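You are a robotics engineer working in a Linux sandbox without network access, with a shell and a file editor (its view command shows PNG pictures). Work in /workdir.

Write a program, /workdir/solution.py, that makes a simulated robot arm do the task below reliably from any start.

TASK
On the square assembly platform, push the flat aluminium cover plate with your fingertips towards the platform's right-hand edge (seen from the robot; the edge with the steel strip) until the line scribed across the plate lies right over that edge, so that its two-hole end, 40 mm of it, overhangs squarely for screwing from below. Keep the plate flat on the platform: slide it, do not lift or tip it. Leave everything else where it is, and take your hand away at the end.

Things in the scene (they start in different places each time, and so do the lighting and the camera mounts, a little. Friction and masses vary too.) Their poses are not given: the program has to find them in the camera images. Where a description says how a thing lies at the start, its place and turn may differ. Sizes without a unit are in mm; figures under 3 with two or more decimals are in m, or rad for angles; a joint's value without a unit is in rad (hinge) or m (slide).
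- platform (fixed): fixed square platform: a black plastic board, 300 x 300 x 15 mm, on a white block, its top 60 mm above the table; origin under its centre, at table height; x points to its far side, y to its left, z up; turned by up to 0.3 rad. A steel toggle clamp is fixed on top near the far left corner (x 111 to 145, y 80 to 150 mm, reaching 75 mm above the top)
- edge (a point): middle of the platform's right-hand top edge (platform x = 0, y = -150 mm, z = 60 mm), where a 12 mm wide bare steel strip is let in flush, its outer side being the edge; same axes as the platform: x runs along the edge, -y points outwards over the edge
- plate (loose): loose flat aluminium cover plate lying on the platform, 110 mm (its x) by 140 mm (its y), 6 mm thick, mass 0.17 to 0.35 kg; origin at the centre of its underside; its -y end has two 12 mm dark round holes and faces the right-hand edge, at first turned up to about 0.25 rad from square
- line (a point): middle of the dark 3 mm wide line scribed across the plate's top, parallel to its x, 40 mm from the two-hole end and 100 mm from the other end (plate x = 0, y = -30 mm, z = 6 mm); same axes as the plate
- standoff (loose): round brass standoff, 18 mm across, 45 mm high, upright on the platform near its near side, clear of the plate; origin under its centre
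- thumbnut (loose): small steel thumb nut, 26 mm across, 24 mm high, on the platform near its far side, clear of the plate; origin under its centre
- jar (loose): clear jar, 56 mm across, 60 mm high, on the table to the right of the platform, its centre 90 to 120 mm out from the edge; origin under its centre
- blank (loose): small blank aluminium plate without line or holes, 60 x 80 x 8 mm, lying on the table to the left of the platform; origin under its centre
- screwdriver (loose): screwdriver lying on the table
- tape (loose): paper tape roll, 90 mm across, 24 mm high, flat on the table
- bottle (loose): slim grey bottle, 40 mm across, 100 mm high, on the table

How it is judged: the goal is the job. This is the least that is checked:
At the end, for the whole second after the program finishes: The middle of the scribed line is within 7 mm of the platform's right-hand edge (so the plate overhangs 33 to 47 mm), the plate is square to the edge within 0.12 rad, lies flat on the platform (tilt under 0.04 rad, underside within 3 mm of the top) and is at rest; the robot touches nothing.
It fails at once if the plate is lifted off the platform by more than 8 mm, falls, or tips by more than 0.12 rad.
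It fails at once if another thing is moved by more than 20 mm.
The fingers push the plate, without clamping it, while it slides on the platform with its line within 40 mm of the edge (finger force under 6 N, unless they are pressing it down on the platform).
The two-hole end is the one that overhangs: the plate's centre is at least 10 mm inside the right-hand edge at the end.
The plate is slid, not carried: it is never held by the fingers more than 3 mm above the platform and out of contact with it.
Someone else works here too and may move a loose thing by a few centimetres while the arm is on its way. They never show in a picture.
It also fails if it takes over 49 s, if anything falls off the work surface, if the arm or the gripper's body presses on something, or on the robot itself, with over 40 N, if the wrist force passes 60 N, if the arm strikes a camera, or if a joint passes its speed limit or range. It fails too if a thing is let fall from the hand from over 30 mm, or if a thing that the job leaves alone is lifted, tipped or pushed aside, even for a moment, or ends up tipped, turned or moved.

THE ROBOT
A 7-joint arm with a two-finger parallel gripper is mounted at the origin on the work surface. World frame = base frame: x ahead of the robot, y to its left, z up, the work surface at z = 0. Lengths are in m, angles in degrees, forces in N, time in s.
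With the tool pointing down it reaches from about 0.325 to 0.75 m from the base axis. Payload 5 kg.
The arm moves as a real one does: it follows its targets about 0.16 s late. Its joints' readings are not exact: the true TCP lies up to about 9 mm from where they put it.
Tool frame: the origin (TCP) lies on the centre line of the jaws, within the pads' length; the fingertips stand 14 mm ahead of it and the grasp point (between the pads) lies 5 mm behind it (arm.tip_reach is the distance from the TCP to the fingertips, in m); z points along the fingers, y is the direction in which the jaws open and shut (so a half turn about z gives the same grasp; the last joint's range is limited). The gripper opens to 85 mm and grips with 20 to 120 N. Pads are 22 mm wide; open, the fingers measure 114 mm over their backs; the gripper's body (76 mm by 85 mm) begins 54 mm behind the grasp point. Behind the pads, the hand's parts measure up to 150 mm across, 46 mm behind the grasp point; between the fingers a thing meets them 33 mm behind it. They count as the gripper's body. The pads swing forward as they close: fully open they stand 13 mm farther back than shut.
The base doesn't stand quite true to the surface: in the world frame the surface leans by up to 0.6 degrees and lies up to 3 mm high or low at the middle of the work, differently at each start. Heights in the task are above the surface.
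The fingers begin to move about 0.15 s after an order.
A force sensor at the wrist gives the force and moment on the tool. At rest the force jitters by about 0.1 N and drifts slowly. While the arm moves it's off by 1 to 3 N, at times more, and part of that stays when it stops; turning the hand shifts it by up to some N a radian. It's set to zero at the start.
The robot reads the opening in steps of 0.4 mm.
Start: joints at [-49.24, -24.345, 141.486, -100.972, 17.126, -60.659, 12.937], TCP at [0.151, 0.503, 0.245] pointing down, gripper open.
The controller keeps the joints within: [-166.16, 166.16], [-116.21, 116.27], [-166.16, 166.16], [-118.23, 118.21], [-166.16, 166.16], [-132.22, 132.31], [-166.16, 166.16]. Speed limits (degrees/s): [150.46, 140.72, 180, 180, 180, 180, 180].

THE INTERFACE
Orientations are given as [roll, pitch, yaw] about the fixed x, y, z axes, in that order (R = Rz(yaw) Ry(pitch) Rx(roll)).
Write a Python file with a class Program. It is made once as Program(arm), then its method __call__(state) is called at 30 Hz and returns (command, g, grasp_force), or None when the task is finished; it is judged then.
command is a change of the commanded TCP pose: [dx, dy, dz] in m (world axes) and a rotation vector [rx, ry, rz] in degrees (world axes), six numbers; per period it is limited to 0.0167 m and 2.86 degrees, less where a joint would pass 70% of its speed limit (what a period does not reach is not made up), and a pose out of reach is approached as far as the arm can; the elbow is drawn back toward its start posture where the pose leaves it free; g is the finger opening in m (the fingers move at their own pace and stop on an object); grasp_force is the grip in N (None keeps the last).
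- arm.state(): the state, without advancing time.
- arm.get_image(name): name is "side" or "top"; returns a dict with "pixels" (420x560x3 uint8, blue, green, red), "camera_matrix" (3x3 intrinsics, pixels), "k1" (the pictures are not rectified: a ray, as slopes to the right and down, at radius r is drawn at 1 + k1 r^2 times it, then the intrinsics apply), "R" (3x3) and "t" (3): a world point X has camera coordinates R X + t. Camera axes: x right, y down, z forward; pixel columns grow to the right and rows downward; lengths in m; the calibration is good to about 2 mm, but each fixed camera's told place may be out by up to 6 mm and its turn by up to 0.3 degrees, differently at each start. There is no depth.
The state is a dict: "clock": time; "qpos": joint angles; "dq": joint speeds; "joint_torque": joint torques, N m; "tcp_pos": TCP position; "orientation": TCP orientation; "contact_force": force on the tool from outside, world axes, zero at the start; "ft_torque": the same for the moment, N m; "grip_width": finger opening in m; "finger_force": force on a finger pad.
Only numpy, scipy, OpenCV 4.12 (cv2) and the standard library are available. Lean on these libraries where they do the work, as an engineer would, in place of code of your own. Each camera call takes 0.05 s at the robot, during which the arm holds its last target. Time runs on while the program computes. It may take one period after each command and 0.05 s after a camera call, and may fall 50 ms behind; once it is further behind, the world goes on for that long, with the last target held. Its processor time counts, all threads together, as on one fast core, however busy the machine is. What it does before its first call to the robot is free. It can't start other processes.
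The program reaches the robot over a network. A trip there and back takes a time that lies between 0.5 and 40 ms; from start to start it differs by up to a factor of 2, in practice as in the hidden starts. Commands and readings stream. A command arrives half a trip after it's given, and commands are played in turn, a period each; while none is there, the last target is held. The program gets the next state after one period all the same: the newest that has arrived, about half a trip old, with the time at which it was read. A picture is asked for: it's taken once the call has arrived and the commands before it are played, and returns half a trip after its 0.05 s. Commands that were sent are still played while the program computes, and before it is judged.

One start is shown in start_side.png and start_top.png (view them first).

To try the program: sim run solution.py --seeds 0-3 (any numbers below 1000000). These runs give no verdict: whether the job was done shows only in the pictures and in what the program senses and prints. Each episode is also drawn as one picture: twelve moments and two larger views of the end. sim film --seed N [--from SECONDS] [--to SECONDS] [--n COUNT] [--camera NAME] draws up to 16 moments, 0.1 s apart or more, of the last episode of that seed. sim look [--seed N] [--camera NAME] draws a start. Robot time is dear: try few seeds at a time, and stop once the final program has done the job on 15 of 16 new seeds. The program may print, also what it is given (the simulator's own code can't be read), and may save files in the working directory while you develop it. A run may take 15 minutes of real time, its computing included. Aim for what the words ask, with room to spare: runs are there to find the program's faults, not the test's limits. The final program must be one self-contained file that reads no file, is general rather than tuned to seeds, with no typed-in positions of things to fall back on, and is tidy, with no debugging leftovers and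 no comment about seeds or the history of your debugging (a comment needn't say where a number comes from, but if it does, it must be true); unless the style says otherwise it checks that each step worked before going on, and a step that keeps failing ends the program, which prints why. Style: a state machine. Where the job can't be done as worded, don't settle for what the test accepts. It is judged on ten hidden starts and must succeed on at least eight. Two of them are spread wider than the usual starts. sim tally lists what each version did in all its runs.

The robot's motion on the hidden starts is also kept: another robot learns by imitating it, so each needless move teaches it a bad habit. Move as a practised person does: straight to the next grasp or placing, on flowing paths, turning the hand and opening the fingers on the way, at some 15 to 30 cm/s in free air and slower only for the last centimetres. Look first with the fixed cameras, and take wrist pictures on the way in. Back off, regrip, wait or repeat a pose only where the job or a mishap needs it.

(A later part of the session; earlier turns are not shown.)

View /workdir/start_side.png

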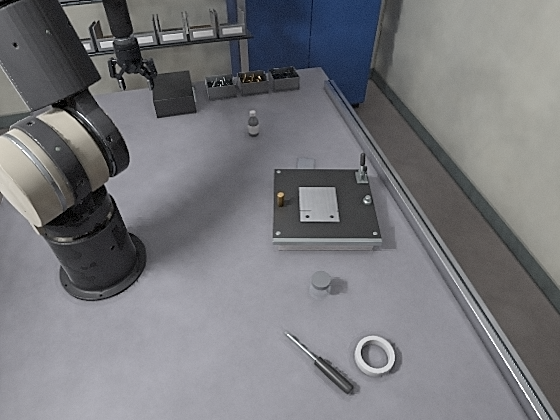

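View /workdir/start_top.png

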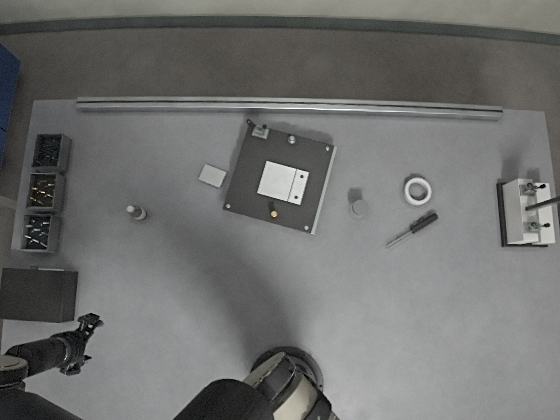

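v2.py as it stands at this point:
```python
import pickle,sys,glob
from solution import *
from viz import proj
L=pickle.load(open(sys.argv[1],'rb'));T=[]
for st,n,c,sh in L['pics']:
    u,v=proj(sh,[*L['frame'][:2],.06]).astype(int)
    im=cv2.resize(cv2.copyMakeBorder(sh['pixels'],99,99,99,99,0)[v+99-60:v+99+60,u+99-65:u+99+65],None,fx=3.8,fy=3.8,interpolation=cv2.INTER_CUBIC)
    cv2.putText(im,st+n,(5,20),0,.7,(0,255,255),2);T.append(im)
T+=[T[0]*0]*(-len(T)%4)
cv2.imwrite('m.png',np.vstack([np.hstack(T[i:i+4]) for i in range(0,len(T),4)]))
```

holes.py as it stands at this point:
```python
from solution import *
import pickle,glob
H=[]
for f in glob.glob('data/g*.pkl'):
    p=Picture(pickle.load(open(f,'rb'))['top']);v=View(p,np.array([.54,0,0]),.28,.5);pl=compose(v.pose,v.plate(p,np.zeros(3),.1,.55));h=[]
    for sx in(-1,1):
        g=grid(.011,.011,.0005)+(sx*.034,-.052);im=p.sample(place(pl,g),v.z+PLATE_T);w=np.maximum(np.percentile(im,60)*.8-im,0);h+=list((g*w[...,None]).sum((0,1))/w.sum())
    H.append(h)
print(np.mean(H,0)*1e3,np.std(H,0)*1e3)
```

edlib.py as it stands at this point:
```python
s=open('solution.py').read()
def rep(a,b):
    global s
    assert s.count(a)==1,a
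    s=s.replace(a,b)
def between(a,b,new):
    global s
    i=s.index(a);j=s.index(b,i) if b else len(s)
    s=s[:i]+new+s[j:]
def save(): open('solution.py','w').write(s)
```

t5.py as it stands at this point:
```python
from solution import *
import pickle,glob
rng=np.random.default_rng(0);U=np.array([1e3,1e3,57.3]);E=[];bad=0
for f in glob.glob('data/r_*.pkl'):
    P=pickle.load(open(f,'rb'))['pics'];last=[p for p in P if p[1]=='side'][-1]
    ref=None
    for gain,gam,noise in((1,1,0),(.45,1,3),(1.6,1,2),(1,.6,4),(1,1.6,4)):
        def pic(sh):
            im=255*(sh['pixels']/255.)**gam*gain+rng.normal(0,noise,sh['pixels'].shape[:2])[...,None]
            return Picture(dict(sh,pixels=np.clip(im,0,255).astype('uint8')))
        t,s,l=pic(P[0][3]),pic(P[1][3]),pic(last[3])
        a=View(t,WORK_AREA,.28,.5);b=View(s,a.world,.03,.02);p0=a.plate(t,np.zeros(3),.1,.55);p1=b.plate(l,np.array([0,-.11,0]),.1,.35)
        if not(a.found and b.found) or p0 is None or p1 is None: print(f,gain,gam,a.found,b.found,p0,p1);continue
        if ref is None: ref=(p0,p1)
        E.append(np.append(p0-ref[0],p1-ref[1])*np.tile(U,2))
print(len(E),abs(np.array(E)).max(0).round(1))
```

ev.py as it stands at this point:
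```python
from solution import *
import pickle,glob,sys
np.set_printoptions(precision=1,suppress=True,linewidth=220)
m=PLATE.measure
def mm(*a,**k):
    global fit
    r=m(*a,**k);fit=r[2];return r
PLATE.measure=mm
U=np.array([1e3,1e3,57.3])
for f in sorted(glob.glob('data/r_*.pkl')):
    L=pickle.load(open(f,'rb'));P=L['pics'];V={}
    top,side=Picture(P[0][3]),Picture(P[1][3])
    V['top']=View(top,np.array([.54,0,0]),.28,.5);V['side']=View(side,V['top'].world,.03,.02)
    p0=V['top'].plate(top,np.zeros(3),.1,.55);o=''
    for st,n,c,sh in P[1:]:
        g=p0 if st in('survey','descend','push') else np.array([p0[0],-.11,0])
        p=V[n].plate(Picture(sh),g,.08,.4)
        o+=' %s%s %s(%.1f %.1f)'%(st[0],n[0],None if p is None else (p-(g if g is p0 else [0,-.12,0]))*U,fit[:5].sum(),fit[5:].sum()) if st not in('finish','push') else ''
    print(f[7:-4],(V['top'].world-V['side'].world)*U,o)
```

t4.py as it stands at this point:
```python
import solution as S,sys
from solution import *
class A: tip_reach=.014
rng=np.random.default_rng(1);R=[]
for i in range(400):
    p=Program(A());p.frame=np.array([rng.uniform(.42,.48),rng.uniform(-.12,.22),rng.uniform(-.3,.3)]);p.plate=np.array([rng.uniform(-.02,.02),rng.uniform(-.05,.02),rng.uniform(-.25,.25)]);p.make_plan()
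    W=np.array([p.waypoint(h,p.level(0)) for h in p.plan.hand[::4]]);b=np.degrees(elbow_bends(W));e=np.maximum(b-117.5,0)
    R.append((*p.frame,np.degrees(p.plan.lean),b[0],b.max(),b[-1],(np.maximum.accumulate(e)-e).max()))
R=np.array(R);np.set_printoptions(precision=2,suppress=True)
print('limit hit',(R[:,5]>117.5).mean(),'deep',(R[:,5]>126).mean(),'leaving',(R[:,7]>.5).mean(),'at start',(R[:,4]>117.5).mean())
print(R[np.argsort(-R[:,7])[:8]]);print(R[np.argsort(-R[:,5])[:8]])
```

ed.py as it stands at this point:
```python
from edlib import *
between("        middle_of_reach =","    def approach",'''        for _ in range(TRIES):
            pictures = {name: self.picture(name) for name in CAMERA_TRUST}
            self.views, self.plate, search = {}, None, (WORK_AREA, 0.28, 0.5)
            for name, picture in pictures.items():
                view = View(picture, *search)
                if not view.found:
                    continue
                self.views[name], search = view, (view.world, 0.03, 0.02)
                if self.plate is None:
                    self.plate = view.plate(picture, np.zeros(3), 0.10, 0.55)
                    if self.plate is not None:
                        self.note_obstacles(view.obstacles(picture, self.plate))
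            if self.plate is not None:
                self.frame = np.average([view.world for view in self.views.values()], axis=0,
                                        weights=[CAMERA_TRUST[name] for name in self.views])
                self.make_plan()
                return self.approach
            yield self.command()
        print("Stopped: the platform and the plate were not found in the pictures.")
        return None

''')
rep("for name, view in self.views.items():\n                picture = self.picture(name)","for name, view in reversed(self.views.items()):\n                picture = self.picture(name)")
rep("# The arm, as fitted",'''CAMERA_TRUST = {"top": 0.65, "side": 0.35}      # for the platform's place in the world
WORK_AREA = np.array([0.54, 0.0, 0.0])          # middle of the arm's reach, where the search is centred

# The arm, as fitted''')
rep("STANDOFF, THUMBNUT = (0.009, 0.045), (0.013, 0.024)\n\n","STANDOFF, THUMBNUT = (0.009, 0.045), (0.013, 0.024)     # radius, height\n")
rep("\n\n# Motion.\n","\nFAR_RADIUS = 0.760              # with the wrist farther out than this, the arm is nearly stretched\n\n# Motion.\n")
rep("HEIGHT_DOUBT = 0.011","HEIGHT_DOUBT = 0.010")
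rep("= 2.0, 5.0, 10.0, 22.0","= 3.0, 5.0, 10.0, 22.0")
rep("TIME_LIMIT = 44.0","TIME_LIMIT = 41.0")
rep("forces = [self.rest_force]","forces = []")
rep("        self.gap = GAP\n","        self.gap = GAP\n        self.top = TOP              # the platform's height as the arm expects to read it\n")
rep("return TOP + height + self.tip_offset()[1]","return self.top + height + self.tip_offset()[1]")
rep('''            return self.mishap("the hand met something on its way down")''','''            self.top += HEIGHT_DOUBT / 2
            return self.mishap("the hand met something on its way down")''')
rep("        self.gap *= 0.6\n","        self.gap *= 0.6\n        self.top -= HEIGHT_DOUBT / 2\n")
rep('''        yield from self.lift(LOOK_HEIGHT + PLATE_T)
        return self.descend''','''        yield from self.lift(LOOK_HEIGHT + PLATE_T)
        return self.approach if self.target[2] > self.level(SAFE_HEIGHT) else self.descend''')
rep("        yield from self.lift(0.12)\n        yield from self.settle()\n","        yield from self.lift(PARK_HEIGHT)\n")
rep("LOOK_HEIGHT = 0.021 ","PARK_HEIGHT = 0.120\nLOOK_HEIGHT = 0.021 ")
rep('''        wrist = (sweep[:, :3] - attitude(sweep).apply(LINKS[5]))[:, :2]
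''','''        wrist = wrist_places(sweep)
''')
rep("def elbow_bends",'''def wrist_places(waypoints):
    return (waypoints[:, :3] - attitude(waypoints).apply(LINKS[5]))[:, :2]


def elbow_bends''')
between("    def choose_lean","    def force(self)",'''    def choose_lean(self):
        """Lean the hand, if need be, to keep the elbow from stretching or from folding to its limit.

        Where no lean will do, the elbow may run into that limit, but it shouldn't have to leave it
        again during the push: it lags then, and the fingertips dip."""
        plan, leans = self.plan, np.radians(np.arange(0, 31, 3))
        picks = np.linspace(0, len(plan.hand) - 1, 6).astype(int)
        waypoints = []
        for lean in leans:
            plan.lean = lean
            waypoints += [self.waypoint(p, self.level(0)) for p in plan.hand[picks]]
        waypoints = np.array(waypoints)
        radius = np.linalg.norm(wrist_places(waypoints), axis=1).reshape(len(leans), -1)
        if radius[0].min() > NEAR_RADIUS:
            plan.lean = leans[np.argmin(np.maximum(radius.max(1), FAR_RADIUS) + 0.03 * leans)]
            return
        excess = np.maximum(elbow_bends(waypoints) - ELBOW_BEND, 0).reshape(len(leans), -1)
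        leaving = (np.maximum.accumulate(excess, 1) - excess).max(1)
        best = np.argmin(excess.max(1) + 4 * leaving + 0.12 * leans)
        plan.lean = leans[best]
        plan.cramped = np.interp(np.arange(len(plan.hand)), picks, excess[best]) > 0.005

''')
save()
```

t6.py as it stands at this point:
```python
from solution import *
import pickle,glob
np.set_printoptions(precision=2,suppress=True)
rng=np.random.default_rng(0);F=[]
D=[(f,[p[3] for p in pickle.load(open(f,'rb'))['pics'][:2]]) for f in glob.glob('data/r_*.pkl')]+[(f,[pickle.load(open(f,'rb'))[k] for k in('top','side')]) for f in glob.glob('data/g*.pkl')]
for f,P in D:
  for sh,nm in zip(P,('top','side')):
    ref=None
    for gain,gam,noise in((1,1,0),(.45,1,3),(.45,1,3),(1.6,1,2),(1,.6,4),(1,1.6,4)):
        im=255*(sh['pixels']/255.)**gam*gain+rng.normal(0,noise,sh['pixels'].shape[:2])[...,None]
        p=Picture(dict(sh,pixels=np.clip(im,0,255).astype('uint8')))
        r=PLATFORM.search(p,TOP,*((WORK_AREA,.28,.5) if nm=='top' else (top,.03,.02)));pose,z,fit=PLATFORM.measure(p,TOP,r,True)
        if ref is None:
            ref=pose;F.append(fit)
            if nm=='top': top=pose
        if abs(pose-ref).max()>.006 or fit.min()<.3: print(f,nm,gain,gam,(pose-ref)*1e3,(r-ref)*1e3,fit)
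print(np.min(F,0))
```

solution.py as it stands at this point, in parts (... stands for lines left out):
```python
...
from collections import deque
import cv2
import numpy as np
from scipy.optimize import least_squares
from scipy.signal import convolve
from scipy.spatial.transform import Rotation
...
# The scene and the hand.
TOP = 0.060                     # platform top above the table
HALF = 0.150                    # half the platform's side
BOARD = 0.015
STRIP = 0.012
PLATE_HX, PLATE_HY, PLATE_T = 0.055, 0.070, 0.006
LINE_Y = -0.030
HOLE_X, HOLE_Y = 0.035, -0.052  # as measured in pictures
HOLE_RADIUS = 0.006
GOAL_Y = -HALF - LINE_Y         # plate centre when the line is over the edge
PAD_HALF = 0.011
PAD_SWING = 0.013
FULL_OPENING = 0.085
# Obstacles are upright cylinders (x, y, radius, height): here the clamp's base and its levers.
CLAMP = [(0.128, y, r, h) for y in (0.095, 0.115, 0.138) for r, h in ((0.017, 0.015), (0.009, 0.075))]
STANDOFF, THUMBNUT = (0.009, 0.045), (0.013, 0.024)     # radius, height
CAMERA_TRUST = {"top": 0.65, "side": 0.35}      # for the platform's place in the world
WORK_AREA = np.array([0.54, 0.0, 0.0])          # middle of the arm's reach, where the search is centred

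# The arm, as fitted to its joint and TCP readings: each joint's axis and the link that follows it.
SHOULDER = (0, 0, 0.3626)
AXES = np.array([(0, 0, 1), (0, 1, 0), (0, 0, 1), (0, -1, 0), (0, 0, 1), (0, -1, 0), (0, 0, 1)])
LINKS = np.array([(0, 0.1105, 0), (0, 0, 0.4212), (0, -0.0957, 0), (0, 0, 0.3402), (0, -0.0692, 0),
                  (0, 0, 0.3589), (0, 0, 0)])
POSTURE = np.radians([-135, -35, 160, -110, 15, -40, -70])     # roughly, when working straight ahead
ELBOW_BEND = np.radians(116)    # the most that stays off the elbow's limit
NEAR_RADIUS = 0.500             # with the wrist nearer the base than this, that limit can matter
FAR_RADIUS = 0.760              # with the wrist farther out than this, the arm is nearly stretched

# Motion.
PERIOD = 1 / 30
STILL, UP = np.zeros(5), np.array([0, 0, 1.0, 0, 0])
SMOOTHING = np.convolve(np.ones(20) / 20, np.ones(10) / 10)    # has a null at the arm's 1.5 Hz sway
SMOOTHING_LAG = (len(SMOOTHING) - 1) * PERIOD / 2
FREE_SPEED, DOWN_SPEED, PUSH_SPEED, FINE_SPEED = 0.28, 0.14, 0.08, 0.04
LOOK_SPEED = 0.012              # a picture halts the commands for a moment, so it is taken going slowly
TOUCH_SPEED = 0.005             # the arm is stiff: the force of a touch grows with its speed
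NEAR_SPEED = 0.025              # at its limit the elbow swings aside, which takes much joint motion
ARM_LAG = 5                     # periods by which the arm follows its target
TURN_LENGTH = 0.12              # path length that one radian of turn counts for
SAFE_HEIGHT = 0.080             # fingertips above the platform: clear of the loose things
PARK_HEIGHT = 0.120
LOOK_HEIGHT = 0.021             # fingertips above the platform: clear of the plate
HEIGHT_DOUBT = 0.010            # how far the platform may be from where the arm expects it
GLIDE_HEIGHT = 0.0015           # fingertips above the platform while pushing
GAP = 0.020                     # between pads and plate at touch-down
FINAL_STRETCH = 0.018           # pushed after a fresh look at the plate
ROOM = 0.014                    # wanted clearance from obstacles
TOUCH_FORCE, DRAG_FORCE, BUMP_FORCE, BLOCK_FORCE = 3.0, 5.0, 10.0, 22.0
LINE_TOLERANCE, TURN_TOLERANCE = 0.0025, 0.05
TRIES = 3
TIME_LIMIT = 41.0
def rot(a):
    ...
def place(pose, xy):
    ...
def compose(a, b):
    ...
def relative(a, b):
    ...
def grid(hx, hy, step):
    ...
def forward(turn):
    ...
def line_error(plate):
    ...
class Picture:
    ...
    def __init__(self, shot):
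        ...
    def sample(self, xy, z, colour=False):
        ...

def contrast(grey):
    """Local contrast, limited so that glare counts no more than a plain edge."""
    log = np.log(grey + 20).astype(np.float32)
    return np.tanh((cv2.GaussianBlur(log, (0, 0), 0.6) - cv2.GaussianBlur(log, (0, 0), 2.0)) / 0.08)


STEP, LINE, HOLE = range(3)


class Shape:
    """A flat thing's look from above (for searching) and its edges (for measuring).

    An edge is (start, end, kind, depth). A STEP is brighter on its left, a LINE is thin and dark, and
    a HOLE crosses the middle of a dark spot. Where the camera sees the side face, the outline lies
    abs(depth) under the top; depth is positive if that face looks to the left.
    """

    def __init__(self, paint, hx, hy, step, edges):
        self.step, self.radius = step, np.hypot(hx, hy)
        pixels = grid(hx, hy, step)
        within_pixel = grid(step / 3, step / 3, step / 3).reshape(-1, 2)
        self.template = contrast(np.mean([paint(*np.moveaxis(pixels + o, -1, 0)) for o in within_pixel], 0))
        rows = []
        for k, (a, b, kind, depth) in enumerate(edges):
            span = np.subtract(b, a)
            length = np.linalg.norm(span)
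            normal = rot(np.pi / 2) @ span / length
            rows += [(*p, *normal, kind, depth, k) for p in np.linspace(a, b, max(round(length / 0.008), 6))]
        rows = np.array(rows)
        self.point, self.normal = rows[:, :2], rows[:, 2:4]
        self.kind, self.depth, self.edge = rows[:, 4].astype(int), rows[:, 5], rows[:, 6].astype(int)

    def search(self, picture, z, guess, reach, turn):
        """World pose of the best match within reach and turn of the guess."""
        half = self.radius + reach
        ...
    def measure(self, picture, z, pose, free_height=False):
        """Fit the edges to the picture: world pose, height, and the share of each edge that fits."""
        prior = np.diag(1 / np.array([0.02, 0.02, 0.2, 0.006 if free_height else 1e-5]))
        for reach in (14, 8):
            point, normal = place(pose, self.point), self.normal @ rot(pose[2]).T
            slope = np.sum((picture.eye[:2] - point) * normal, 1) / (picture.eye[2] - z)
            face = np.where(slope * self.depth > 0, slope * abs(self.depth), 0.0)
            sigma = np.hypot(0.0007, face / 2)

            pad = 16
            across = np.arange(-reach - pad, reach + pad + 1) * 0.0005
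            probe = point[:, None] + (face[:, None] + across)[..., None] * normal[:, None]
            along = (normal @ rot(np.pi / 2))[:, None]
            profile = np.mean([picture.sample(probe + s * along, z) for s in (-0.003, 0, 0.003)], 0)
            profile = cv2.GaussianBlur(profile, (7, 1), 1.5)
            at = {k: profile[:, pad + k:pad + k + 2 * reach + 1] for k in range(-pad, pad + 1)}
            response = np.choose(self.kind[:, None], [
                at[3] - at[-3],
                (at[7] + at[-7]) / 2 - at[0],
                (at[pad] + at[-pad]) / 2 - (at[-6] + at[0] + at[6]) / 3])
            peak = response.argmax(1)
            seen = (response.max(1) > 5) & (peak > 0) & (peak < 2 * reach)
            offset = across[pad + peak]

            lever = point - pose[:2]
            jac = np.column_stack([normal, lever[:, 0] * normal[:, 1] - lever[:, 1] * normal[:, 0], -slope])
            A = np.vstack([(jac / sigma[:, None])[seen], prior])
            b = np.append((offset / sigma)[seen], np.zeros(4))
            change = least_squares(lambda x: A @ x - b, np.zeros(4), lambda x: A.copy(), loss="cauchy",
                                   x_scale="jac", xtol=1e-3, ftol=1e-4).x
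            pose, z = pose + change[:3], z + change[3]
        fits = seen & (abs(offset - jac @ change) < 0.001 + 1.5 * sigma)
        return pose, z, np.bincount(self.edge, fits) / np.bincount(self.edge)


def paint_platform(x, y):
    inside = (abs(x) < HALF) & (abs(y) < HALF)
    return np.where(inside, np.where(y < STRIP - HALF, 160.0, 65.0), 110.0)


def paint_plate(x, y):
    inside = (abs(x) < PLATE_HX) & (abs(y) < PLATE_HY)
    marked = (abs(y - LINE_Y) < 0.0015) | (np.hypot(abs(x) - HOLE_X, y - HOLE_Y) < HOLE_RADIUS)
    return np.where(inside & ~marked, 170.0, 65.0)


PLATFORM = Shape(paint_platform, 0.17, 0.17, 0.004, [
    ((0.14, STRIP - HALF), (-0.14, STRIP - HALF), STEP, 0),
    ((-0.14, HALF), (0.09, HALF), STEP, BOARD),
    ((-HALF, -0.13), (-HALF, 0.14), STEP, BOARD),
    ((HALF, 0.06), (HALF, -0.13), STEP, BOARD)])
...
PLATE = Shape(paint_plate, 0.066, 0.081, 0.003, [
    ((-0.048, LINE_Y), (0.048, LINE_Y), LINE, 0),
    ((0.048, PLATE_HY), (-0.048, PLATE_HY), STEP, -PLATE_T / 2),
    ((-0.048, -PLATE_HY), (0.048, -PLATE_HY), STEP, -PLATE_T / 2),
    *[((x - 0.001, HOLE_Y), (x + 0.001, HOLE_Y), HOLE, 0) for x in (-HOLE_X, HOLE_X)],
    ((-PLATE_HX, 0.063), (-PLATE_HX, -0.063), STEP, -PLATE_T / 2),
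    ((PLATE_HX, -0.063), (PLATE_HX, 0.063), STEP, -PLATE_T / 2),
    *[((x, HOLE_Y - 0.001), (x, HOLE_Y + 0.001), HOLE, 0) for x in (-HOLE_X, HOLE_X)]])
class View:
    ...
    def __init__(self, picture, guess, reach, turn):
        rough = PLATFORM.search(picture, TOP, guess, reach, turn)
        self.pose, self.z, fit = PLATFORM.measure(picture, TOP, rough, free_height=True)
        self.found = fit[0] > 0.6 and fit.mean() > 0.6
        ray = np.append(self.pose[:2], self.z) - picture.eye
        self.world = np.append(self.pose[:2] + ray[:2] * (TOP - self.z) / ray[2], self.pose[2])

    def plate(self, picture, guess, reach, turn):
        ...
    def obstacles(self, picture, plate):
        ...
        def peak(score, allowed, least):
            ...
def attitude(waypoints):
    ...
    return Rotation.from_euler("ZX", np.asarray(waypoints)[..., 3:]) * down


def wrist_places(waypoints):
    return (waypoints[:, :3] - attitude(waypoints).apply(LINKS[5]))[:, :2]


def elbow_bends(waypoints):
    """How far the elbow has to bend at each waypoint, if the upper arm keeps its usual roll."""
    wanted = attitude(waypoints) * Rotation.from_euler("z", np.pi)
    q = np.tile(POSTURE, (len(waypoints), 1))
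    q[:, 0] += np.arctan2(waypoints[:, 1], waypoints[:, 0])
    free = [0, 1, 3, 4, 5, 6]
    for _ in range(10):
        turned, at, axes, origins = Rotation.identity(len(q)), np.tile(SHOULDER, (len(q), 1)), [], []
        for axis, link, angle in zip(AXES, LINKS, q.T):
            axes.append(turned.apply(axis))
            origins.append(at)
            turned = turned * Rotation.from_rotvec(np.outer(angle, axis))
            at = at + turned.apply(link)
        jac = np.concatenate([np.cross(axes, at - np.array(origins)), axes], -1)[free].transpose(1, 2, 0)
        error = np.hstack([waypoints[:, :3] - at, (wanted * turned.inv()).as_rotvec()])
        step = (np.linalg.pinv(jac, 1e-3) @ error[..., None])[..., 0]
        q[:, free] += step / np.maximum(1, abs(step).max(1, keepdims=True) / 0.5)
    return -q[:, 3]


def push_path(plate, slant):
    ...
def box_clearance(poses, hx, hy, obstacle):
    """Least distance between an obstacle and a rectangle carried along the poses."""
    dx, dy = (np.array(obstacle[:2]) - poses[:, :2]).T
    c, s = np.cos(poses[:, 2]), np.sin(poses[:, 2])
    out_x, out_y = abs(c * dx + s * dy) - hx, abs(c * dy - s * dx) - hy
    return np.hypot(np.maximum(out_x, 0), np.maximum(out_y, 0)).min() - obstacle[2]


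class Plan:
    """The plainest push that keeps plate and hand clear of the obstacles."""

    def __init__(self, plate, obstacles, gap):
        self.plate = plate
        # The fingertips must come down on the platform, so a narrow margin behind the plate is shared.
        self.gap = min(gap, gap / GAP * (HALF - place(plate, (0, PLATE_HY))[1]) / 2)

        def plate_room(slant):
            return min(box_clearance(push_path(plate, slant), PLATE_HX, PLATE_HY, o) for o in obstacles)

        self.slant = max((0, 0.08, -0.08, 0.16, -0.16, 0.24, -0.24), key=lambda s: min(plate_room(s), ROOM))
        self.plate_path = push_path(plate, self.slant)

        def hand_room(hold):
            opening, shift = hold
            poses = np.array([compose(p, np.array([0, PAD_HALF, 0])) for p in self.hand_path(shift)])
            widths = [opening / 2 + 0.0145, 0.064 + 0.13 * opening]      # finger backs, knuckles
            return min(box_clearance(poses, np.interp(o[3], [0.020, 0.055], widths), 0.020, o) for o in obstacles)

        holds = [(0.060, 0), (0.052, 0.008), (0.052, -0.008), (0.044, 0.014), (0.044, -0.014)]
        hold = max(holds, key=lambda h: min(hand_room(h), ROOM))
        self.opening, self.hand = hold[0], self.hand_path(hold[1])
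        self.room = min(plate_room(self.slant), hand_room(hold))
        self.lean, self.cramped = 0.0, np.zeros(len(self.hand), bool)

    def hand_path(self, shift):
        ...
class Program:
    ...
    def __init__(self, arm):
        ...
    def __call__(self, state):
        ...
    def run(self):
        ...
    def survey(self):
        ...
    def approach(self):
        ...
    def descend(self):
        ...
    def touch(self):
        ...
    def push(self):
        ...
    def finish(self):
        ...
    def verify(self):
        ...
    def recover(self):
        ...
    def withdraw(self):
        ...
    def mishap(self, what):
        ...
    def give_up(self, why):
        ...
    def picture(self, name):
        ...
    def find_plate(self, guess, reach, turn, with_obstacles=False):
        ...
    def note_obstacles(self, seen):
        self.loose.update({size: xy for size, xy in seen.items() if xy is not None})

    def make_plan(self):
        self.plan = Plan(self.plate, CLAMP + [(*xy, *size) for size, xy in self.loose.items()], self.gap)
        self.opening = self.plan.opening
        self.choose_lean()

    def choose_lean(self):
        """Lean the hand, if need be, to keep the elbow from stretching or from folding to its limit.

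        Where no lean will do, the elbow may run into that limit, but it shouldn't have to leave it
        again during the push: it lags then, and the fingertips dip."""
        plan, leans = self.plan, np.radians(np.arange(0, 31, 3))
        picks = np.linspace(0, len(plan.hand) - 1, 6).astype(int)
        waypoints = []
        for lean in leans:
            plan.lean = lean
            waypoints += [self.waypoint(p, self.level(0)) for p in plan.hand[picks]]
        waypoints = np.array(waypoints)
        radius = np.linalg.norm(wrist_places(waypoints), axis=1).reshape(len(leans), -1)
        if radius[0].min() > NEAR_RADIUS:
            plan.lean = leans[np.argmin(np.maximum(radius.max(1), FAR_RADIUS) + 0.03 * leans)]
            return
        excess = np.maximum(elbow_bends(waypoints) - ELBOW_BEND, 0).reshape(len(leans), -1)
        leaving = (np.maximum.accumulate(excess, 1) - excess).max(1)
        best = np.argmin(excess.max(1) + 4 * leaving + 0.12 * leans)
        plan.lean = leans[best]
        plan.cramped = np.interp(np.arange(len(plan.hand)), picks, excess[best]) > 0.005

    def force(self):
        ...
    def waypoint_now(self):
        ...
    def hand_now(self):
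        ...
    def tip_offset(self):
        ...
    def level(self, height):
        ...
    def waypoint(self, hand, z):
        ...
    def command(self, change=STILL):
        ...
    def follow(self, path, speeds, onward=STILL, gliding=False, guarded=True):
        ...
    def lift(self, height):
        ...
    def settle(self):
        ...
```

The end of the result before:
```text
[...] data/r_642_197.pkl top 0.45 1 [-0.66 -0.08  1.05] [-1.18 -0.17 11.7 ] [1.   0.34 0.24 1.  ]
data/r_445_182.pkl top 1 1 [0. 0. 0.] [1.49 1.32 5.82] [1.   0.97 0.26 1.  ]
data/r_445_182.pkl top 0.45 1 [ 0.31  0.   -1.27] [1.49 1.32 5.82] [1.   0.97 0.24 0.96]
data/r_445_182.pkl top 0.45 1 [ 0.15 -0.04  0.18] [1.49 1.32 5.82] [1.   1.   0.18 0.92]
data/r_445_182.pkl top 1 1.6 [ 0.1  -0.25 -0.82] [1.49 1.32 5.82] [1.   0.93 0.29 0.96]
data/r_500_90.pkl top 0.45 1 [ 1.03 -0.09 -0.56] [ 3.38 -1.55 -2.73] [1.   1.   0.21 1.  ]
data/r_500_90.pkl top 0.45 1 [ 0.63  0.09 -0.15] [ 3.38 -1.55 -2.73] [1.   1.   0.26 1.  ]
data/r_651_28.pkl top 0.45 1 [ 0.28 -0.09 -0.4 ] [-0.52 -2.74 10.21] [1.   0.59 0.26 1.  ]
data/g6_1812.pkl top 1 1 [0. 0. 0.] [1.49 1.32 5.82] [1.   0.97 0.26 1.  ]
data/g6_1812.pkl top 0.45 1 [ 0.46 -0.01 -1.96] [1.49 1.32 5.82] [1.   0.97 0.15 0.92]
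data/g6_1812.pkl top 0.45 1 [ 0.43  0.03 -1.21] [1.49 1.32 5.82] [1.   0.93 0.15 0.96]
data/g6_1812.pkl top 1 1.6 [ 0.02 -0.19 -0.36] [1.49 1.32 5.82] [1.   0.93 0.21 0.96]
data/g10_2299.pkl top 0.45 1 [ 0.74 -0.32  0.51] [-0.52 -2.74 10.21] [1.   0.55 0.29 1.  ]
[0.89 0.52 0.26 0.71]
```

```bash
cd /workdir; python3 v2.py data/r_497_-21.pkl; python3 -c "
import cv2;cv2.imwrite('m.png',cv2.imread('m.png')[:456,:990])"
```

View /workdir/m.png

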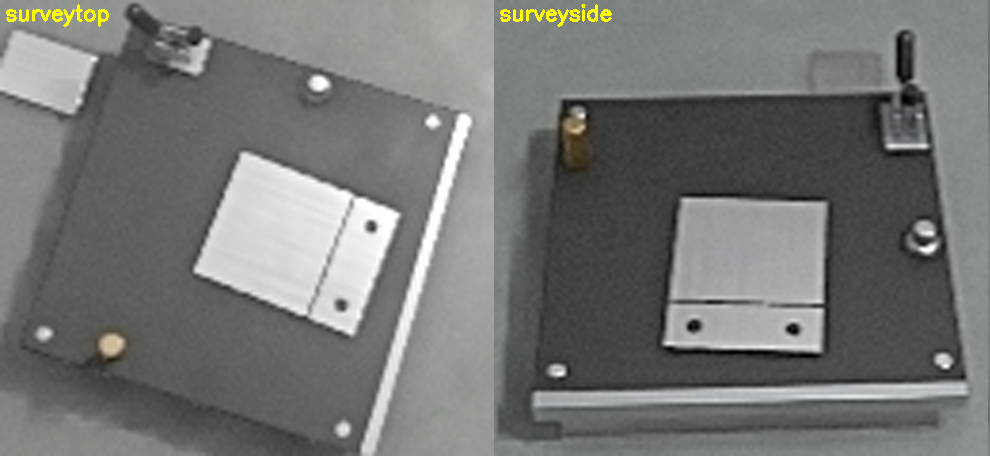

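```bash
cd /workdir; cat > holes.py <<'E'
from solution import *
import pickle,glob
for cam in('top','side'):
 H=[]
 for f in glob.glob('data/g*.pkl'):
    d=pickle.load(open(f,'rb'));p=Picture(d[cam]);v=View(p,np.array([.54,0,0]),.28,.5);h=[]
    for c in((-.135,.135),(-.135,-.12),(.135,-.12)):
        g=grid(.01,.01,.0005)+c;im=p.sample(place(v.pose,g),v.z);w=np.maximum(im-(np.median(im)+im.max())/2,0);h+=list((g*w[...,None]).sum((0,1))/w.sum())+[np.sqrt((w>0).sum()/np.pi)*.0005]
    H.append(h)
 print((np.median(H,0)*1e3).round(1),(np.std(H,0)*1e3).round(1))
E
python3 holes.py
```

```text
[-135.6  135.7    5.2 -135.7 -119.2    5.2  133.4 -119.     5.1] [1.4 1.5 0.3 1.1 1.4 0.6 1.1 1.1 0.6]
[-135.5  134.4    5.  -135.8 -121.1    5.2  134.3 -120.6    4.8] [2.2 1.7 1.1 1.8 1.1 0.7 1.5 1.3 0.7]
```

```bash
cd /workdir; cat > ed.py <<'E'
from edlib import *
rep("HOLE_X, HOLE_Y = 0.035, -0.052  # as measured in pictures\nHOLE_RADIUS = 0.006\n","")
rep("PAD_HALF = 0.011\n","# The plate's holes and the platform's screw heads, as measured in pictures.\nHOLE_X, HOLE_Y = 0.035, -0.052\nSCREWS = [(-0.135, 0.135), (-0.135, -0.120), (0.135, -0.120)]\nSPOT_RADIUS = 0.006\nPAD_HALF = 0.011\n")
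rep("< HOLE_RADIUS)","< SPOT_RADIUS)")
rep("STEP, LINE, HOLE = range(3)","STEP, LINE, HOLE, SCREW = range(4)")
between('    An edge is (start','    """\n\n    def __init__(self, paint','''    An edge is (start, end, kind, depth). A STEP is brighter on its left, a LINE is thin and dark, and
    a HOLE or a SCREW crosses the middle of a dark or a bright spot. Where the camera sees the side
    face, the outline lies abs(depth) under the top; depth is positive if that face looks to the left.
''')
rep('''rows[:, 6].astype(int)
''','''rows[:, 6].astype(int)
        # Screw heads are small but, unlike an outline, can't be mimicked by a shadow.
        to_screws = np.linalg.norm(pixels[..., None, :] - self.point[self.kind == SCREW], axis=-1)
        self.template[(to_screws < 2 * SPOT_RADIUS).any(-1)] *= 4
''')
between("            response = np.choose","            peak = response",'''            spot = (at[pad] + at[-pad]) / 2 - (at[-6] + at[0] + at[6]) / 3
            response = np.choose(self.kind[:, None], [at[3] - at[-3], (at[7] + at[-7]) / 2 - at[0], spot, -spot])
''')
rep("    return np.where(inside, np.where(y < STRIP - HALF, 160.0, 65.0), 110.0)","    steel = (y < STRIP - HALF) | np.any([np.hypot(x - sx, y - sy) < SPOT_RADIUS for sx, sy in SCREWS], 0)\n    return np.where(inside, np.where(steel, 160.0, 65.0), 110.0)")
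rep("(HALF, -0.13), STEP, BOARD)])","(HALF, -0.13), STEP, BOARD),\n    *[((x, y - 0.001), (x, y + 0.001), SCREW, 0) for x, y in SCREWS]])")
rep("self.found = fit[0] > 0.6 and fit.mean() > 0.6","self.found = fit[0] > 0.6 and fit[1:].sum() > 3 and fit[4:].sum() > 0.9")
rep("(view.world, 0.03, 0.02)","(view.world, 0.04, 0.02)")
rep("np.arange(0, 31, 3)","np.arange(0, 37, 3)")
rep("        best = np.argmin(excess.max(1) + 4 * leaving + 0.12 * leans)","        worst = excess.max(1)\n        best = np.argmin(worst + 8 * worst ** 2 + 3 * leaving + 0.12 * leans)")
save()
E
python3 ed.py; sed -i 's/fit.min()<.3/not(fit[0] > 0.6 and fit[1:].sum() > 3.4 and fit[4:].sum() > 1.5)/;s/.03,.02/.04,.02/' t6.py; export OMP_NUM_THREADS=1; python3 t6.py; python3 t5.py; python3 ev.py; python3 t4.py
```

```text
data/r_497_-21.pkl top 1.6 1 [0.21 0.56 1.19] [ 0.8   1.15 -5.26] [1.   0.83 0.38 1.   0.   0.   1.  ]
data/r_497_-21.pkl top 1 0.6 [-0.35  0.24  0.4 ] [ 0.8   1.15 -5.26] [1.   0.62 0.41 1.   0.   0.   1.  ]
data/r_497_-21.pkl top 1 1.6 [-0.98  0.33  1.82] [ 0.8   1.15 -5.26] [1.   0.45 0.26 1.   0.   0.   1.  ]
[0.89 0.52 0.26 0.92 0.   0.   0.33]
data/r_497_-21.pkl 1 0.6 False True [ 0.00120476 -0.04035216 -0.0752861 ] [-0.00263201 -0.12010589 -0.01847603]
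data/r_497_-21.pkl 1 1.6 False True [ 0.00091014 -0.03994813 -0.07375235] [-0.00220595 -0.11991007 -0.015159  ]
108 [1.  0.9 0.3 2.4 1.  1. ]
445_182 [ 1.9 -6.5 -0.1]  ss [-0.1  0.6 -0.4](4.8 4.0) ds [ 0.1  0.5 -0.4](4.8 4.0) vs [-3.7  1.3 -0.4](4.8 3.9)
451_-93 [ 0.9 -3.1 -0. ]  ss [ 0.5  0.8 -0.1](5.0 4.0) ds [ 0.5  0.8 -0.1](5.0 4.0) vs [-26.3  -0.4  -0. ](5.0 4.0)
462_131 [-7.6 -1.4 -0.2]  ss [-0.2  0.4  0.2](5.0 4.0) ds [-0.1  0.4  0.2](5.0 4.0) vs [-23.4   0.4   0.6](4.3 4.0)
470_83 [-0.4  2.2 -0.7]  ss [ 0.6  0.6 -0.6](5.0 4.0) ds [ 0.6  0.7 -0.5](5.0 3.8) vs [-1.4  0.1 -0.6](4.8 3.9)
476_132 [ 1.  -9.4 -0.2]  ss [ 0.2 -0.   0.2](4.8 3.9) ds [ 0.7 -0.1 -0.4](4.8 3.9) ds [ 0.7  0.  -0.3](4.8 3.9) vs [12.7 -0.7 -0.1](4.8 3.8)
497_-21 [2.  6.9 0.1]  ss [-0.8  0.7 -0.2](5.0 4.0) ds [-1.   0.6 -0.2](5.0 3.9) ds [-1.   0.7 -0.2](4.9 3.9) ds [-1.   0.7 -0.2](5.0 3.9) vs [-2.6 -0.  -0.9](4.6 3.9)
497_-65 [11.7 -0.3 -0. ]  ss [0.3 0.5 0.2](5.0 4.0) ds [ 0.4  0.5 -0.1](5.0 4.0) vs [14.4 -0.   0. ](5.0 3.9)
500_90 [9.8 9.9 0.3]  ss [-0.1  0.6  0.1](5.0 3.9) ds [ 0.3  0.5 -0.3](5.0 3.8) vs [-7.8 -0.5 -0.4](4.9 3.7)
523_12 [-3.8  6.1 -0.1]  ss [-0.   0.9  0.1](5.0 4.0) ds [0.1 0.9 0.1](5.0 4.0) vs [-12.7  -0.1  -0.1](5.0 3.9)
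541_-5 [9.3 1.3 0.4]  ss [1.  0.6 0.4](4.9 3.9) ds [0.9 0.6 0.5](4.9 3.9) vs [-26.   -0.5   0.1](5.0 3.9)
548_10 [-3.8 15.8  0.3]  ss [1.2 0.5 0.1](5.0 4.0) ds [1.2 0.5 0.1](5.0 4.0) vs [-11.6  10.   -0.6](5.0 4.0) vs [-11.7   9.7  -0.5](5.0 4.0) vs [-11.7   9.8  -0.5](5.0 4.0) vs [-11.6   9.8  -0.5](5.0 4.0)
569_114 [ 8.9 -3.  -0.4]  ss [-0.5 -0.   0.4](4.8 3.7) ds [-0.4  0.   0.5](4.8 3.6) ds [ 0.1 -0.2  0.1](4.0 3.0) vs [-5.5 -0.1 -0.2](4.9 3.8)
575_90 [ 2.6 -4.   0. ]  ss [-0.4  0.6  1.1](3.6 3.6) ds [0.4 0.9 0.5](4.7 4.0) vs [-7.1 -0.3  0.4](4.8 3.7)
595_39 [-0.1  2.6 -0.3]  ss [-1.4  1.   0.2](5.0 3.6) ds [-1.   0.9  0.2](4.9 3.8) vs [-26.4  -0.6  -0.7](5.0 4.0)
604_200 [3.8 7.6 0.1]  ss [0.8 0.5 0.2](5.0 4.0) ds [0.7 0.3 0.1](5.0 3.9) vs [ 7.7 -0.6 -0.2](5.0 3.8)
624_68 [  1.  -11.5   0.3]  ss [0.6 0.2 0.2](5.0 4.0) ds [0.6 0.1 0.3](5.0 4.0) vs [0.4 0.2 0.4](4.9 4.0)
642_197 [ 0.8  2.6 -0.1]  ss [-0.3  0.1  0.4](3.0 3.7) ds [-0.2 -0.7 -0.1](3.0 3.4) dt [ 0.1 -0.1  0.1](5.0 4.0) vs [-9.6 -0.3  0. ](4.1 3.9)
651_28 [ 6.3 -4.1 -0.8]  ss [-1.3  1.   0.9](4.9 3.5) ds [-0.4  0.9  0.1](4.9 3.9) vs [-10.9  -0.5  -0. ](5.0 3.9)
655_70 [ 0.6  9.  -0.6]  ss [ 0.1  0.6 -0.6](5.0 4.0) ds [ 0.2  0.5 -0.6](5.0 4.0) vs [ 5.3 -0.1 -0.4](5.0 3.9)
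659_-24 [-4.8 -6.4  0.4]  ss [ 0.1 -0.1 -0. ](4.9 4.0) ds [ 0.2 -0.  -0.2](5.0 4.0) vs [11.1 -0.6 -0.2](5.0 4.0)
661_131 [-4.1 -5.6 -0.3]  ss [-0.4 -0.1  0.4](5.0 4.0) ds [-0.3 -0.1  0.4](5.0 4.0) vs [ 5.  -0.7 -0.4](5.0 3.7)
666_100 [ 8.4 -0.1  0.1]  ss [ 0.6  0.4 -0.1](4.4 3.5) ds [ 0.5  0.4 -0.1](4.7 3.7) vs [12.   0.6 -0.7](4.3 3.5)
limit hit 0.1925 deep 0.0 leaving 0.05 at start 0.1025
[[  0.42   0.1    0.14  36.   120.28 120.28 110.55   2.78]
 [  0.42  -0.05  -0.26  18.   121.04 123.21 121.55   1.66]
 [  0.42  -0.1   -0.17  36.   119.15 119.15 105.03   1.65]
 [  0.43  -0.01  -0.19  18.   121.57 123.13 121.82   1.31]
 [  0.43   0.04  -0.07  18.   119.7  121.59 120.34   1.24]
 [  0.45   0.08   0.02  36.   118.31 118.73 110.73   1.23]
 [  0.44   0.04  -0.09  18.   118.38 121.01 119.79   1.23]
 [  0.43   0.04  -0.09  18.   123.04 124.42 123.25   1.17]]
[[  0.44   0.12  -0.28  36.   121.13 125.72 125.72   0.  ]
 [  0.43   0.16  -0.23  27.   119.65 125.56 125.56   0.  ]
 [  0.43   0.07  -0.04  18.   123.81 125.09 124.12   0.97]
 [  0.43   0.1   -0.14  24.   122.5  124.78 124.35   0.49]
 [  0.43   0.04  -0.09  18.   123.04 124.42 123.25   1.17]
 [  0.44   0.19  -0.29   0.   100.59 124.33 124.33   0.  ]
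 [  0.44   0.14  -0.28  36.   120.44 123.95 123.95   0.  ]
 [  0.42   0.17  -0.05  30.   120.38 123.83 123.61   0.32]]
```

```bash
cd /workdir; cat > ed.py <<'E'
from edlib import *
rep("fit[1:].sum() > 3 and fit[4:].sum() > 0.9","fit[1:].sum() > 2.4")
rep("POSTURE = np.radians([-135, -35, 160, -110, 15, -40, -70])     # roughly, when working straight ahead","# Rough joint angles when working straight ahead: the usual ones, and with the elbow swung aside.\nUSUAL, SWUNG = np.radians([(-135, -35, 160, -110, 15, -40, -70), (-120, -70, 110, -110, 80, -65, -130)])")
rep("def elbow_bends(waypoints):","def elbow_bends(waypoints, posture):")
rep("if the upper arm keeps its usual roll","with the upper arm rolled as in the posture")
rep("np.tile(POSTURE,","np.tile(posture,")
between("        excess = np.maximum(elbow","        plan.lean = leans[best]",'''        excess, beyond_reach = (np.maximum(elbow_bends(waypoints, posture) - ELBOW_BEND, 0).reshape(radius.shape)
                                for posture in (USUAL, SWUNG))
        leaving = (np.maximum.accumulate(excess, 1) - excess).max(1)
        best = np.argmin(excess.max(1) + excess[:, 0] + 2 * leaving + 5 * beyond_reach.max(1) + 0.12 * leans)
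''')
save()
E
python3 ed.py; cat > t4.py <<'E'
from solution import *
import time
class A: tip_reach=.014
rng=np.random.default_rng(1);R=[]
for i in range(400):
    p=Program(A());p.frame=np.array([rng.uniform(.43,.48),rng.uniform(-.12,.22),rng.uniform(-.3,.3)]);p.plate=np.array([rng.uniform(-.02,.02),rng.uniform(-.05,.02),rng.uniform(-.25,.25)]);t=time.process_time();p.make_plan();t=time.process_time()-t
    W=np.array([p.waypoint(h,p.level(0)) for h in p.plan.hand[::4]]);b=np.degrees(elbow_bends(W,USUAL));e=np.maximum(b-117.5,0)
    R.append((*p.frame,np.degrees(p.plan.lean),b[0],b.max(),b[-1],(np.maximum.accumulate(e)-e).max(),np.degrees(elbow_bends(W,SWUNG)).max()))
R=np.array(R);np.set_printoptions(precision=2,suppress=True,linewidth=150)
print(t,'limit hit',(R[:,5]>117.5).mean(),'infeasible',(R[:,8]>118).mean(),'leaving',(R[:,7]>.5).mean(),'at start',(R[:,4]>117.5).mean())
print(R[np.argsort(-R[:,7])[:8]]);print(R[np.argsort(-R[:,8])[:8]]);print(R[R[:,5]>117.5][:30])
E
OMP_NUM_THREADS=1 python3 t4.py
```

```text
0.030808942000000172 limit hit 0.2225 infeasible 0.0975 leaving 0.0325 at start 0.0575
[[  0.43   0.1    0.14  12.   120.88 123.96 122.78   1.18 121.12]
 [  0.45   0.14  -0.06   0.   120.1  122.78 122.78   1.02 115.75]
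 [  0.44  -0.09  -0.28  12.   116.92 119.86 118.87   0.99 117.11]
 [  0.43  -0.05  -0.26  15.   119.59 122.58 121.6    0.98 120.94]
 [  0.46   0.12  -0.2    0.   119.94 123.6  123.6    0.79 116.48]
 [  0.44  -0.01  -0.19  15.   120.61 122.83 122.09   0.75 121.18]
 [  0.43  -0.01  -0.15  12.   118.89 121.24 120.5    0.73 118.46]
 [  0.44   0.04  -0.07  15.   118.57 120.24 119.52   0.72 118.6 ]]
[[  0.44   0.07  -0.04  15.   122.76 124.54 124.11   0.43 122.92]
 [  0.44   0.04  -0.09  15.   122.01 123.93 123.39   0.54 122.31]
 [  0.43   0.08  -0.03   0.   114.62 129.75 129.75   0.   121.9 ]
 [  0.43  -0.1   -0.17  36.   117.64 117.64 103.68   0.14 121.79]
 [  0.43   0.1   -0.11   0.   121.79 129.62 129.62   0.   121.79]
 [  0.44   0.1   -0.14   0.   114.56 129.53 129.53   0.   121.71]
 [  0.44  -0.01  -0.19  15.   120.61 122.83 122.09   0.75 121.18]
 [  0.44   0.01  -0.22   0.   116.33 128.91 128.91   0.   121.17]]
[[  0.45   0.15  -0.12   0.   112.77 122.95 122.95   0.   115.9 ]
 [  0.44   0.1   -0.07   0.   114.54 124.72 124.72   0.   117.48]
 [  0.46   0.05  -0.25   0.   111.09 123.47 123.47   0.   116.37]
 [  0.46   0.15  -0.12   0.   103.57 119.79 119.79   0.   113.08]
 [  0.45   0.05  -0.29   0.   109.1  126.87 126.87   0.   119.38]
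 [  0.45   0.14  -0.28   0.   109.96 124.13 124.13   0.   116.96]
 [  0.43   0.21   0.02   0.   107.28 117.62 117.62   0.   111.11]
 [  0.44   0.05  -0.21   0.   114.71 126.86 126.86   0.   119.37]
 [  0.44   0.    -0.24   0.   118.85 127.78 127.78   0.   120.18]
 [  0.45   0.11  -0.21   0.   112.37 125.18 125.18   0.   117.89]
 [  0.44   0.01  -0.1   12.   118.92 121.57 120.88   0.69 118.71]
 [  0.48   0.09  -0.23   0.   107.19 123.5  123.5    0.   116.39]
 [  0.46   0.09  -0.28   0.   109.1  118.68 118.68   0.   112.07]
 [  0.46   0.12  -0.2    0.   119.94 123.6  123.6    0.79 116.48]
 [  0.43  -0.1   -0.17  36.   117.64 117.64 103.68   0.14 121.79]
 [  0.44   0.14  -0.13   0.   106.84 121.29 121.29   0.   114.42]
 [  0.44   0.04  -0.07  15.   118.36 120.93 120.34   0.59 119.29]
 [  0.44   0.04  -0.07  15.   118.57 120.24 119.52   0.72 118.6 ]
 [  0.44   0.01  -0.22   0.   116.33 128.91 128.91   0.   121.17]
 [  0.44   0.19  -0.21   0.   105.29 120.59 120.59   0.   113.79]
 [  0.46   0.19  -0.3    0.    99.59 121.23 121.23   0.   114.37]
 [  0.43  -0.01  -0.15  12.   118.89 121.24 120.5    0.73 118.46]
 [  0.45   0.11  -0.1    0.   107.23 123.46 123.46   0.   116.36]
 [  0.44   0.16  -0.12   0.   108.5  123.07 123.07   0.   116.01]
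 [  0.45   0.18  -0.07   0.   101.25 120.57 120.57   0.   113.77]
 [  0.45   0.15  -0.16   0.   101.3  119.77 119.77   0.   113.06]
 [  0.45   0.12  -0.28   0.   120.73 127.38 127.38   0.   119.82]
 [  0.47   0.18  -0.14   0.    94.7  117.88 117.88   0.   111.35]
 [  0.45   0.19  -0.26   0.   102.59 120.14 120.14   0.   113.39]
 [  0.44   0.21  -0.14   0.    96.39 122.02 122.02   0.   115.  ]]
```

```bash
cd /workdir; cat > ed.py <<'E'
from edlib import *
rep('''    """The plainest push that keeps plate and hand clear of the obstacles."""

    def __init__(self, plate, obstacles, gap):''','''    """The plainest push that keeps plate and hand clear of the obstacles; if asked to go outward,
    one that drifts away from the robot's base."""

    def __init__(self, plate, obstacles, gap, outward):''')
rep("        self.slant = max((0, 0.08, -0.08, 0.16, -0.16, 0.24, -0.24), key","""        slants = [s for s in (0.2, 0.12) if outward and push_path(plate, s)[-1, 0] < 0.03]
        slants += [0, 0.08, -0.08, 0.16, -0.16, 0.24, -0.24]
        self.slant = max(slants, key""")
rep('''        hold = max(holds,''','''        # The plate only follows if the line of the push, through its centre, runs between the fingers.
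        holds = [h for h in holds if abs(h[1] + PLATE_HY * self.slant) < h[0] / 2 - 0.007]
        hold = max(holds,''')
rep("        holds = [(0.060, 0)","        # A hold is the finger opening and the hand's shift along the plate's rear edge.\n        holds = [(0.060, 0)")
between("        self.plan = Plan(","    def choose_lean",'''        obstacles = CLAMP + [(*xy, *size) for size, xy in self.loose.items()]
        for outward in (False, True):
            self.plan = Plan(self.plate, obstacles, self.gap, outward)
            self.opening = self.plan.opening
            self.choose_lean()
            if not self.plan.cramped.any():
                break

''')
save()
E
python3 ed.py; OMP_NUM_THREADS=1 python3 t4.py | head -18;  cat solution.py hook.txt > dbg.py; sim run dbg.py --seeds 11|grep -v drawn; sim run dbg.py --seeds 100-107 | grep -vE "drawn|descend t|push t"
```

```text
0.03349016299999974 limit hit 0.1625 infeasible 0.035 leaving 0.04 at start 0.04
[[  0.43  -0.1   -0.17   3.   121.23 125.06 121.32   3.74 118.78]
 [  0.44   0.14  -0.1    3.   121.2  122.24 121.47   1.56 116.12]
 [  0.43   0.1    0.14   0.   119.3  125.6  124.11   1.49 118.26]
 [  0.43  -0.01  -0.15   0.   117.59 123.51 122.51   1.01 116.4 ]
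 [  0.43   0.14  -0.16   0.   118.16 121.04 121.04   1.   114.2 ]
 [  0.44   0.01  -0.1    0.   117.19 123.58 122.62   0.96 116.42]
 [  0.44   0.13  -0.1    0.   123.37 124.95 124.95   0.96 117.68]
 [  0.43   0.08  -0.27   0.   120.1  122.72 122.72   0.92 115.7 ]]
[[  0.44   0.07  -0.04   0.   121.64 127.64 127.28   0.35 120.05]
 [  0.44   0.    -0.13  36.   116.13 116.13 110.32   0.   119.79]
 [  0.44   0.04  -0.09   0.   120.17 127.09 126.67   0.43 119.57]
 [  0.44   0.05  -0.24  36.   112.71 115.56 114.49   0.   119.29]
 [  0.44   0.03  -0.02  36.   115.31 115.31 107.8    0.   118.9 ]
 [  0.43   0.1   -0.11   0.   121.79 126.26 126.26   0.   118.84]
 [  0.43  -0.1   -0.17   3.   121.23 125.06 121.32   3.74 118.78]
 [  0.43   0.06  -0.02  36.   115.32 115.32 111.63   0.   118.44]]
[[  0.45   0.15  -0.12   0.   112.77 119.86 119.86   0.   113.13]
seed 11: ran (16.15 s, 0.14 s of it while the program computed)
  peaks (forces smoothed over 0.04 s; joint_speed as a share of its limit): {'wrist_N': 17.3, 'joint_speed': 0.28}
  printed:
     plan [-14.8  11.  -10.5] [array([-126.,   20.]), array([126.,  -4.])] slant 0.2 open 0.06 lean 0 cramped 22 room 41 gap 20
     descend t=3.15 plate [-14.9  11.4 -10.3] held [ 0.2 90.5 -0.2] side
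     plan [-14.9  11.4 -10.3] [array([-128.,   26.]), array([124., -12.])] slant 0.2 open 0.06 lean 0 cramped 21 room 42 gap 20
     push t=7.51 plate [-15.1  11.5 -10.5] held [ 0.1 89.5  0.1] side
     finish t=11.33 plate [  -3.8 -102.1    0.4] held [ 2.9 75.2 -0.4] side
     verify t=13.25 plate [   0.  -119.2   -0.8] held [ 2.1 76.   0.6] side
    Done: the line is +0.8 mm inside the edge, -0.015 rad from square.
     touch dz -4.8 zrange -0.3..0.5 rise 0.0 Fz 2.7 ff 1.1 j4 -118 r_462_131
1 run
seed 100: ran (13.54 s)
  peaks (forces smoothed over 0.04 s; joint_speed as a share of its limit): {'wrist_N': 19.55, 'joint_speed': 0.3}
  printed:
     plan [ 13.8 -10.5  11.8] [array([-128.,  -48.]), array([124.,  -6.])] slant 0 open 0.06 lean 0 cramped 0 room 35 gap 20
     plan [ 14.5 -10.8  11.8] [array([-128.,  -54.]), array([128.,   0.])] slant 0 open 0.06 lean 0 cramped 0 room 39 gap 20
     finish t=9.62 plate [  23.4 -111.5   -0.4] held [-2.1 82.4  0.4] side
     verify t=10.68 plate [  23.9 -119.9    0.1] held [-2.6 82.7  0.3] side
    Done: the line is +0.1 mm inside the edge, +0.001 rad from square.
     touch dz -1.5 zrange -0.7..0.6 rise 0.0 Fz 1.6 ff 0.4 j4 -91 r_583_55
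seed 101: ran (13.77 s)
  peaks (forces smoothed over 0.04 s; joint_speed as a share of its limit): {'wrist_N': 12.63, 'joint_speed': 0.29}
  printed:
     plan [-9.4 10.4 -4. ] [array([-126.,  -42.]), array([128., -30.])] slant 0 open 0.06 lean 0 cramped 0 room 41 gap 20
     plan [-11.   11.1  -3.9] [array([-128.,  -46.]), array([124., -36.])] slant 0 open 0.06 lean 0 cramped 0 room 41 gap 20
     finish t=9.59 plate [-14.9 -99.5  -0.3] held [ 0.5 72.5  0.3] side
     verify t=10.91 plate [ -15.3 -120.8    0.2] held [ 1.4 73.4  0.1] side
    Done: the line is -0.8 mm inside the edge, +0.003 rad from square.
     touch dz -0.0 zrange -0.3..0.4 rise 0.0 Fz 1.8 ff 0.8 j4 -73 r_682_61
seed 102: ran (13.61 s)
  peaks (forces smoothed over 0.04 s; joint_speed as a share of its limit): {'wrist_N': 10.21, 'joint_speed': 0.4}
  printed:
     plan [  3.8 -19.5   2. ] [array([-126.,  -42.]), array([126.,  10.])] slant 0 open 0.06 lean 21 cramped 0 room 47 gap 20
     plan [  4.2 -19.1   1.9] [array([-126.,  -40.]), array([124.,   8.])] slant 0 open 0.06 lean 21 cramped 0 room 47 gap 20
     finish t=9.53 plate [   4.1 -104.4   -0.5] held [ 0.4 76.3  0.5] side
     verify t=10.74 plate [   4.  -120.3    0. ] held [ 0.6 76.8  0.5] side
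    Done: the line is -0.3 mm inside the edge, +0.001 rad from square.
     touch dz -2.8 zrange -0.1..0.2 rise 0.0 Fz 2.0 ff 0.7 j4 -115 r_457_73
seed 103: ran (14.24 s)
  peaks (forces smoothed over 0.04 s; joint_speed as a share of its limit): {'wrist_N': 19.46, 'joint_speed': 0.29}
  printed:
     plan [ 10.1 -42.3   4.6] [array([-130.,   -8.]), array([128., -34.])] slant 0 open 0.06 lean 0 cramped 0 room 48 gap 20
     plan [ 10.8 -42.4   4.5] [array([-128.,  -10.]), array([124., -38.])] slant 0 open 0.06 lean 0 cramped 0 room 43 gap 20
     finish t=9.76 plate [  9.8 -89.3  -0.3] held [ 2.3 58.9  0.3] side
     verify t=11.38 plate [   9.8 -120.3   -0.1] held [ 2.3 59.5  0.3] side
    Done: the line is -0.3 mm inside the edge, -0.001 rad from square.
     touch dz -2.8 zrange -0.2..0.5 rise 0.0 Fz 1.1 ff 1.5 j4 -96 r_587_-55
seed 104: ran (13.94 s)
  peaks (forces smoothed over 0.04 s; joint_speed as a share of its limit): {'wrist_N': 12.47, 'joint_speed': 0.3}
  printed:
     plan [-5.6 -0.4 -2.3] [array([-128.,   56.]), array([128.,   8.])] slant 0 open 0.06 lean 0 cramped 0 room 48 gap 20
     plan [-6.6  0.2 -2.2] [array([-128.,   50.]), array([124.,   2.])] slant 0 open 0.06 lean 0 cramped 0 room 48 gap 20
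     finish t=9.79 plate [  -9.3 -101.2   -0.5] held [ 0.5 71.9  0.5] side
     verify t=11.07 plate [  -9.4 -120.6   -0.1] held [ 0.7 72.7  0.6] side
    Done: the line is -0.6 mm inside the edge, -0.002 rad from square.
     touch dz -0.5 zrange -0.2..0.5 rise 0.0 Fz 1.0 ff 1.5 j4 -80 r_660_-25
seed 105: ran (12.84 s)
  peaks (forces smoothed over 0.04 s; joint_speed as a share of its limit): {'wrist_N': 22.16, 'joint_speed': 0.25}
  printed:
     plan [ -6.3 -36.7   1.2] [array([-128.,  -36.]), array([128., -64.])] slant 0 open 0.06 lean 0 cramped 0 room 49 gap 20
     plan [ -5.6 -35.7   1.1] [array([-128.,  -36.]), array([124., -76.])] slant 0 open 0.06 lean 0 cramped 0 room 50 gap 20
     finish t=8.56 plate [ -6.9 -97.1  -0.5] held [ 1.1 67.1  0.6] side
     verify t=9.97 plate [  -7.1 -120.4    0.1] held [ 1.4 67.7  0.5] side
    Done: the line is -0.4 mm inside the edge, +0.001 rad from square.
     touch dz 1.0 zrange -0.2..0.4 rise 0.0 Fz 1.5 ff 0.7 j4 -112 r_507_66
seed 106: ran (13.11 s)
  peaks (forces smoothed over 0.04 s; joint_speed as a share of its limit): {'wrist_N': 21.02, 'joint_speed': 0.29}
  printed:
     plan [ 14.1 -41.1  -8.9] [array([-130.,  -72.]), array([124.,  40.])] slant 0 open 0.06 lean 0 cramped 0 room 28 gap 20
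     plan [ 14.2 -40.1  -9.1] [array([-132.,  -76.]), array([126.,  46.])] slant 0 open 0.06 lean 0 cramped 0 room 27 gap 20
     finish t=9.05 plate [   7.7 -105.2   -0.9] held [ 1.5 75.9  1. ] side
     verify t=10.24 plate [   7.  -120.3    0. ] held [ 2.2 76.3  0.9] side
    Done: the line is -0.3 mm inside the edge, +0.000 rad from square.
     touch dz -0.4 zrange -0.3..0.3 rise 0.0 Fz 3.0 ff 1.4 j4 -105 r_528_49
seed 107: ran (13.74 s)
  peaks (forces smoothed over 0.04 s; joint_speed as a share of its limit): {'wrist_N': 22.62, 'joint_speed': 0.26}
  printed:
     plan [ -3.  -44.3  14.1] [array([-132.,   52.]), array([124., -84.])] slant 0 open 0.06 lean 0 cramped 0 room 29 gap 20
     plan [ -2.6 -43.8  14. ] [array([-134.,   50.]), array([124., -82.])] slant 0 open 0.06 lean 0 cramped 0 room 32 gap 20
     finish t=9.62 plate [   2.5 -103.2   -0.5] held [-0.2 74.3  0.4] side
     verify t=10.88 plate [   2.4 -120.3   -0. ] held [-0.1 75.   0.4] side
    Done: the line is -0.3 mm inside the edge, -0.001 rad from square.
     touch dz -1.8 zrange -0.3..0.6 rise 0.0 Fz 1.5 ff 1.5 j4 -109 r_553_-50
8 run
```

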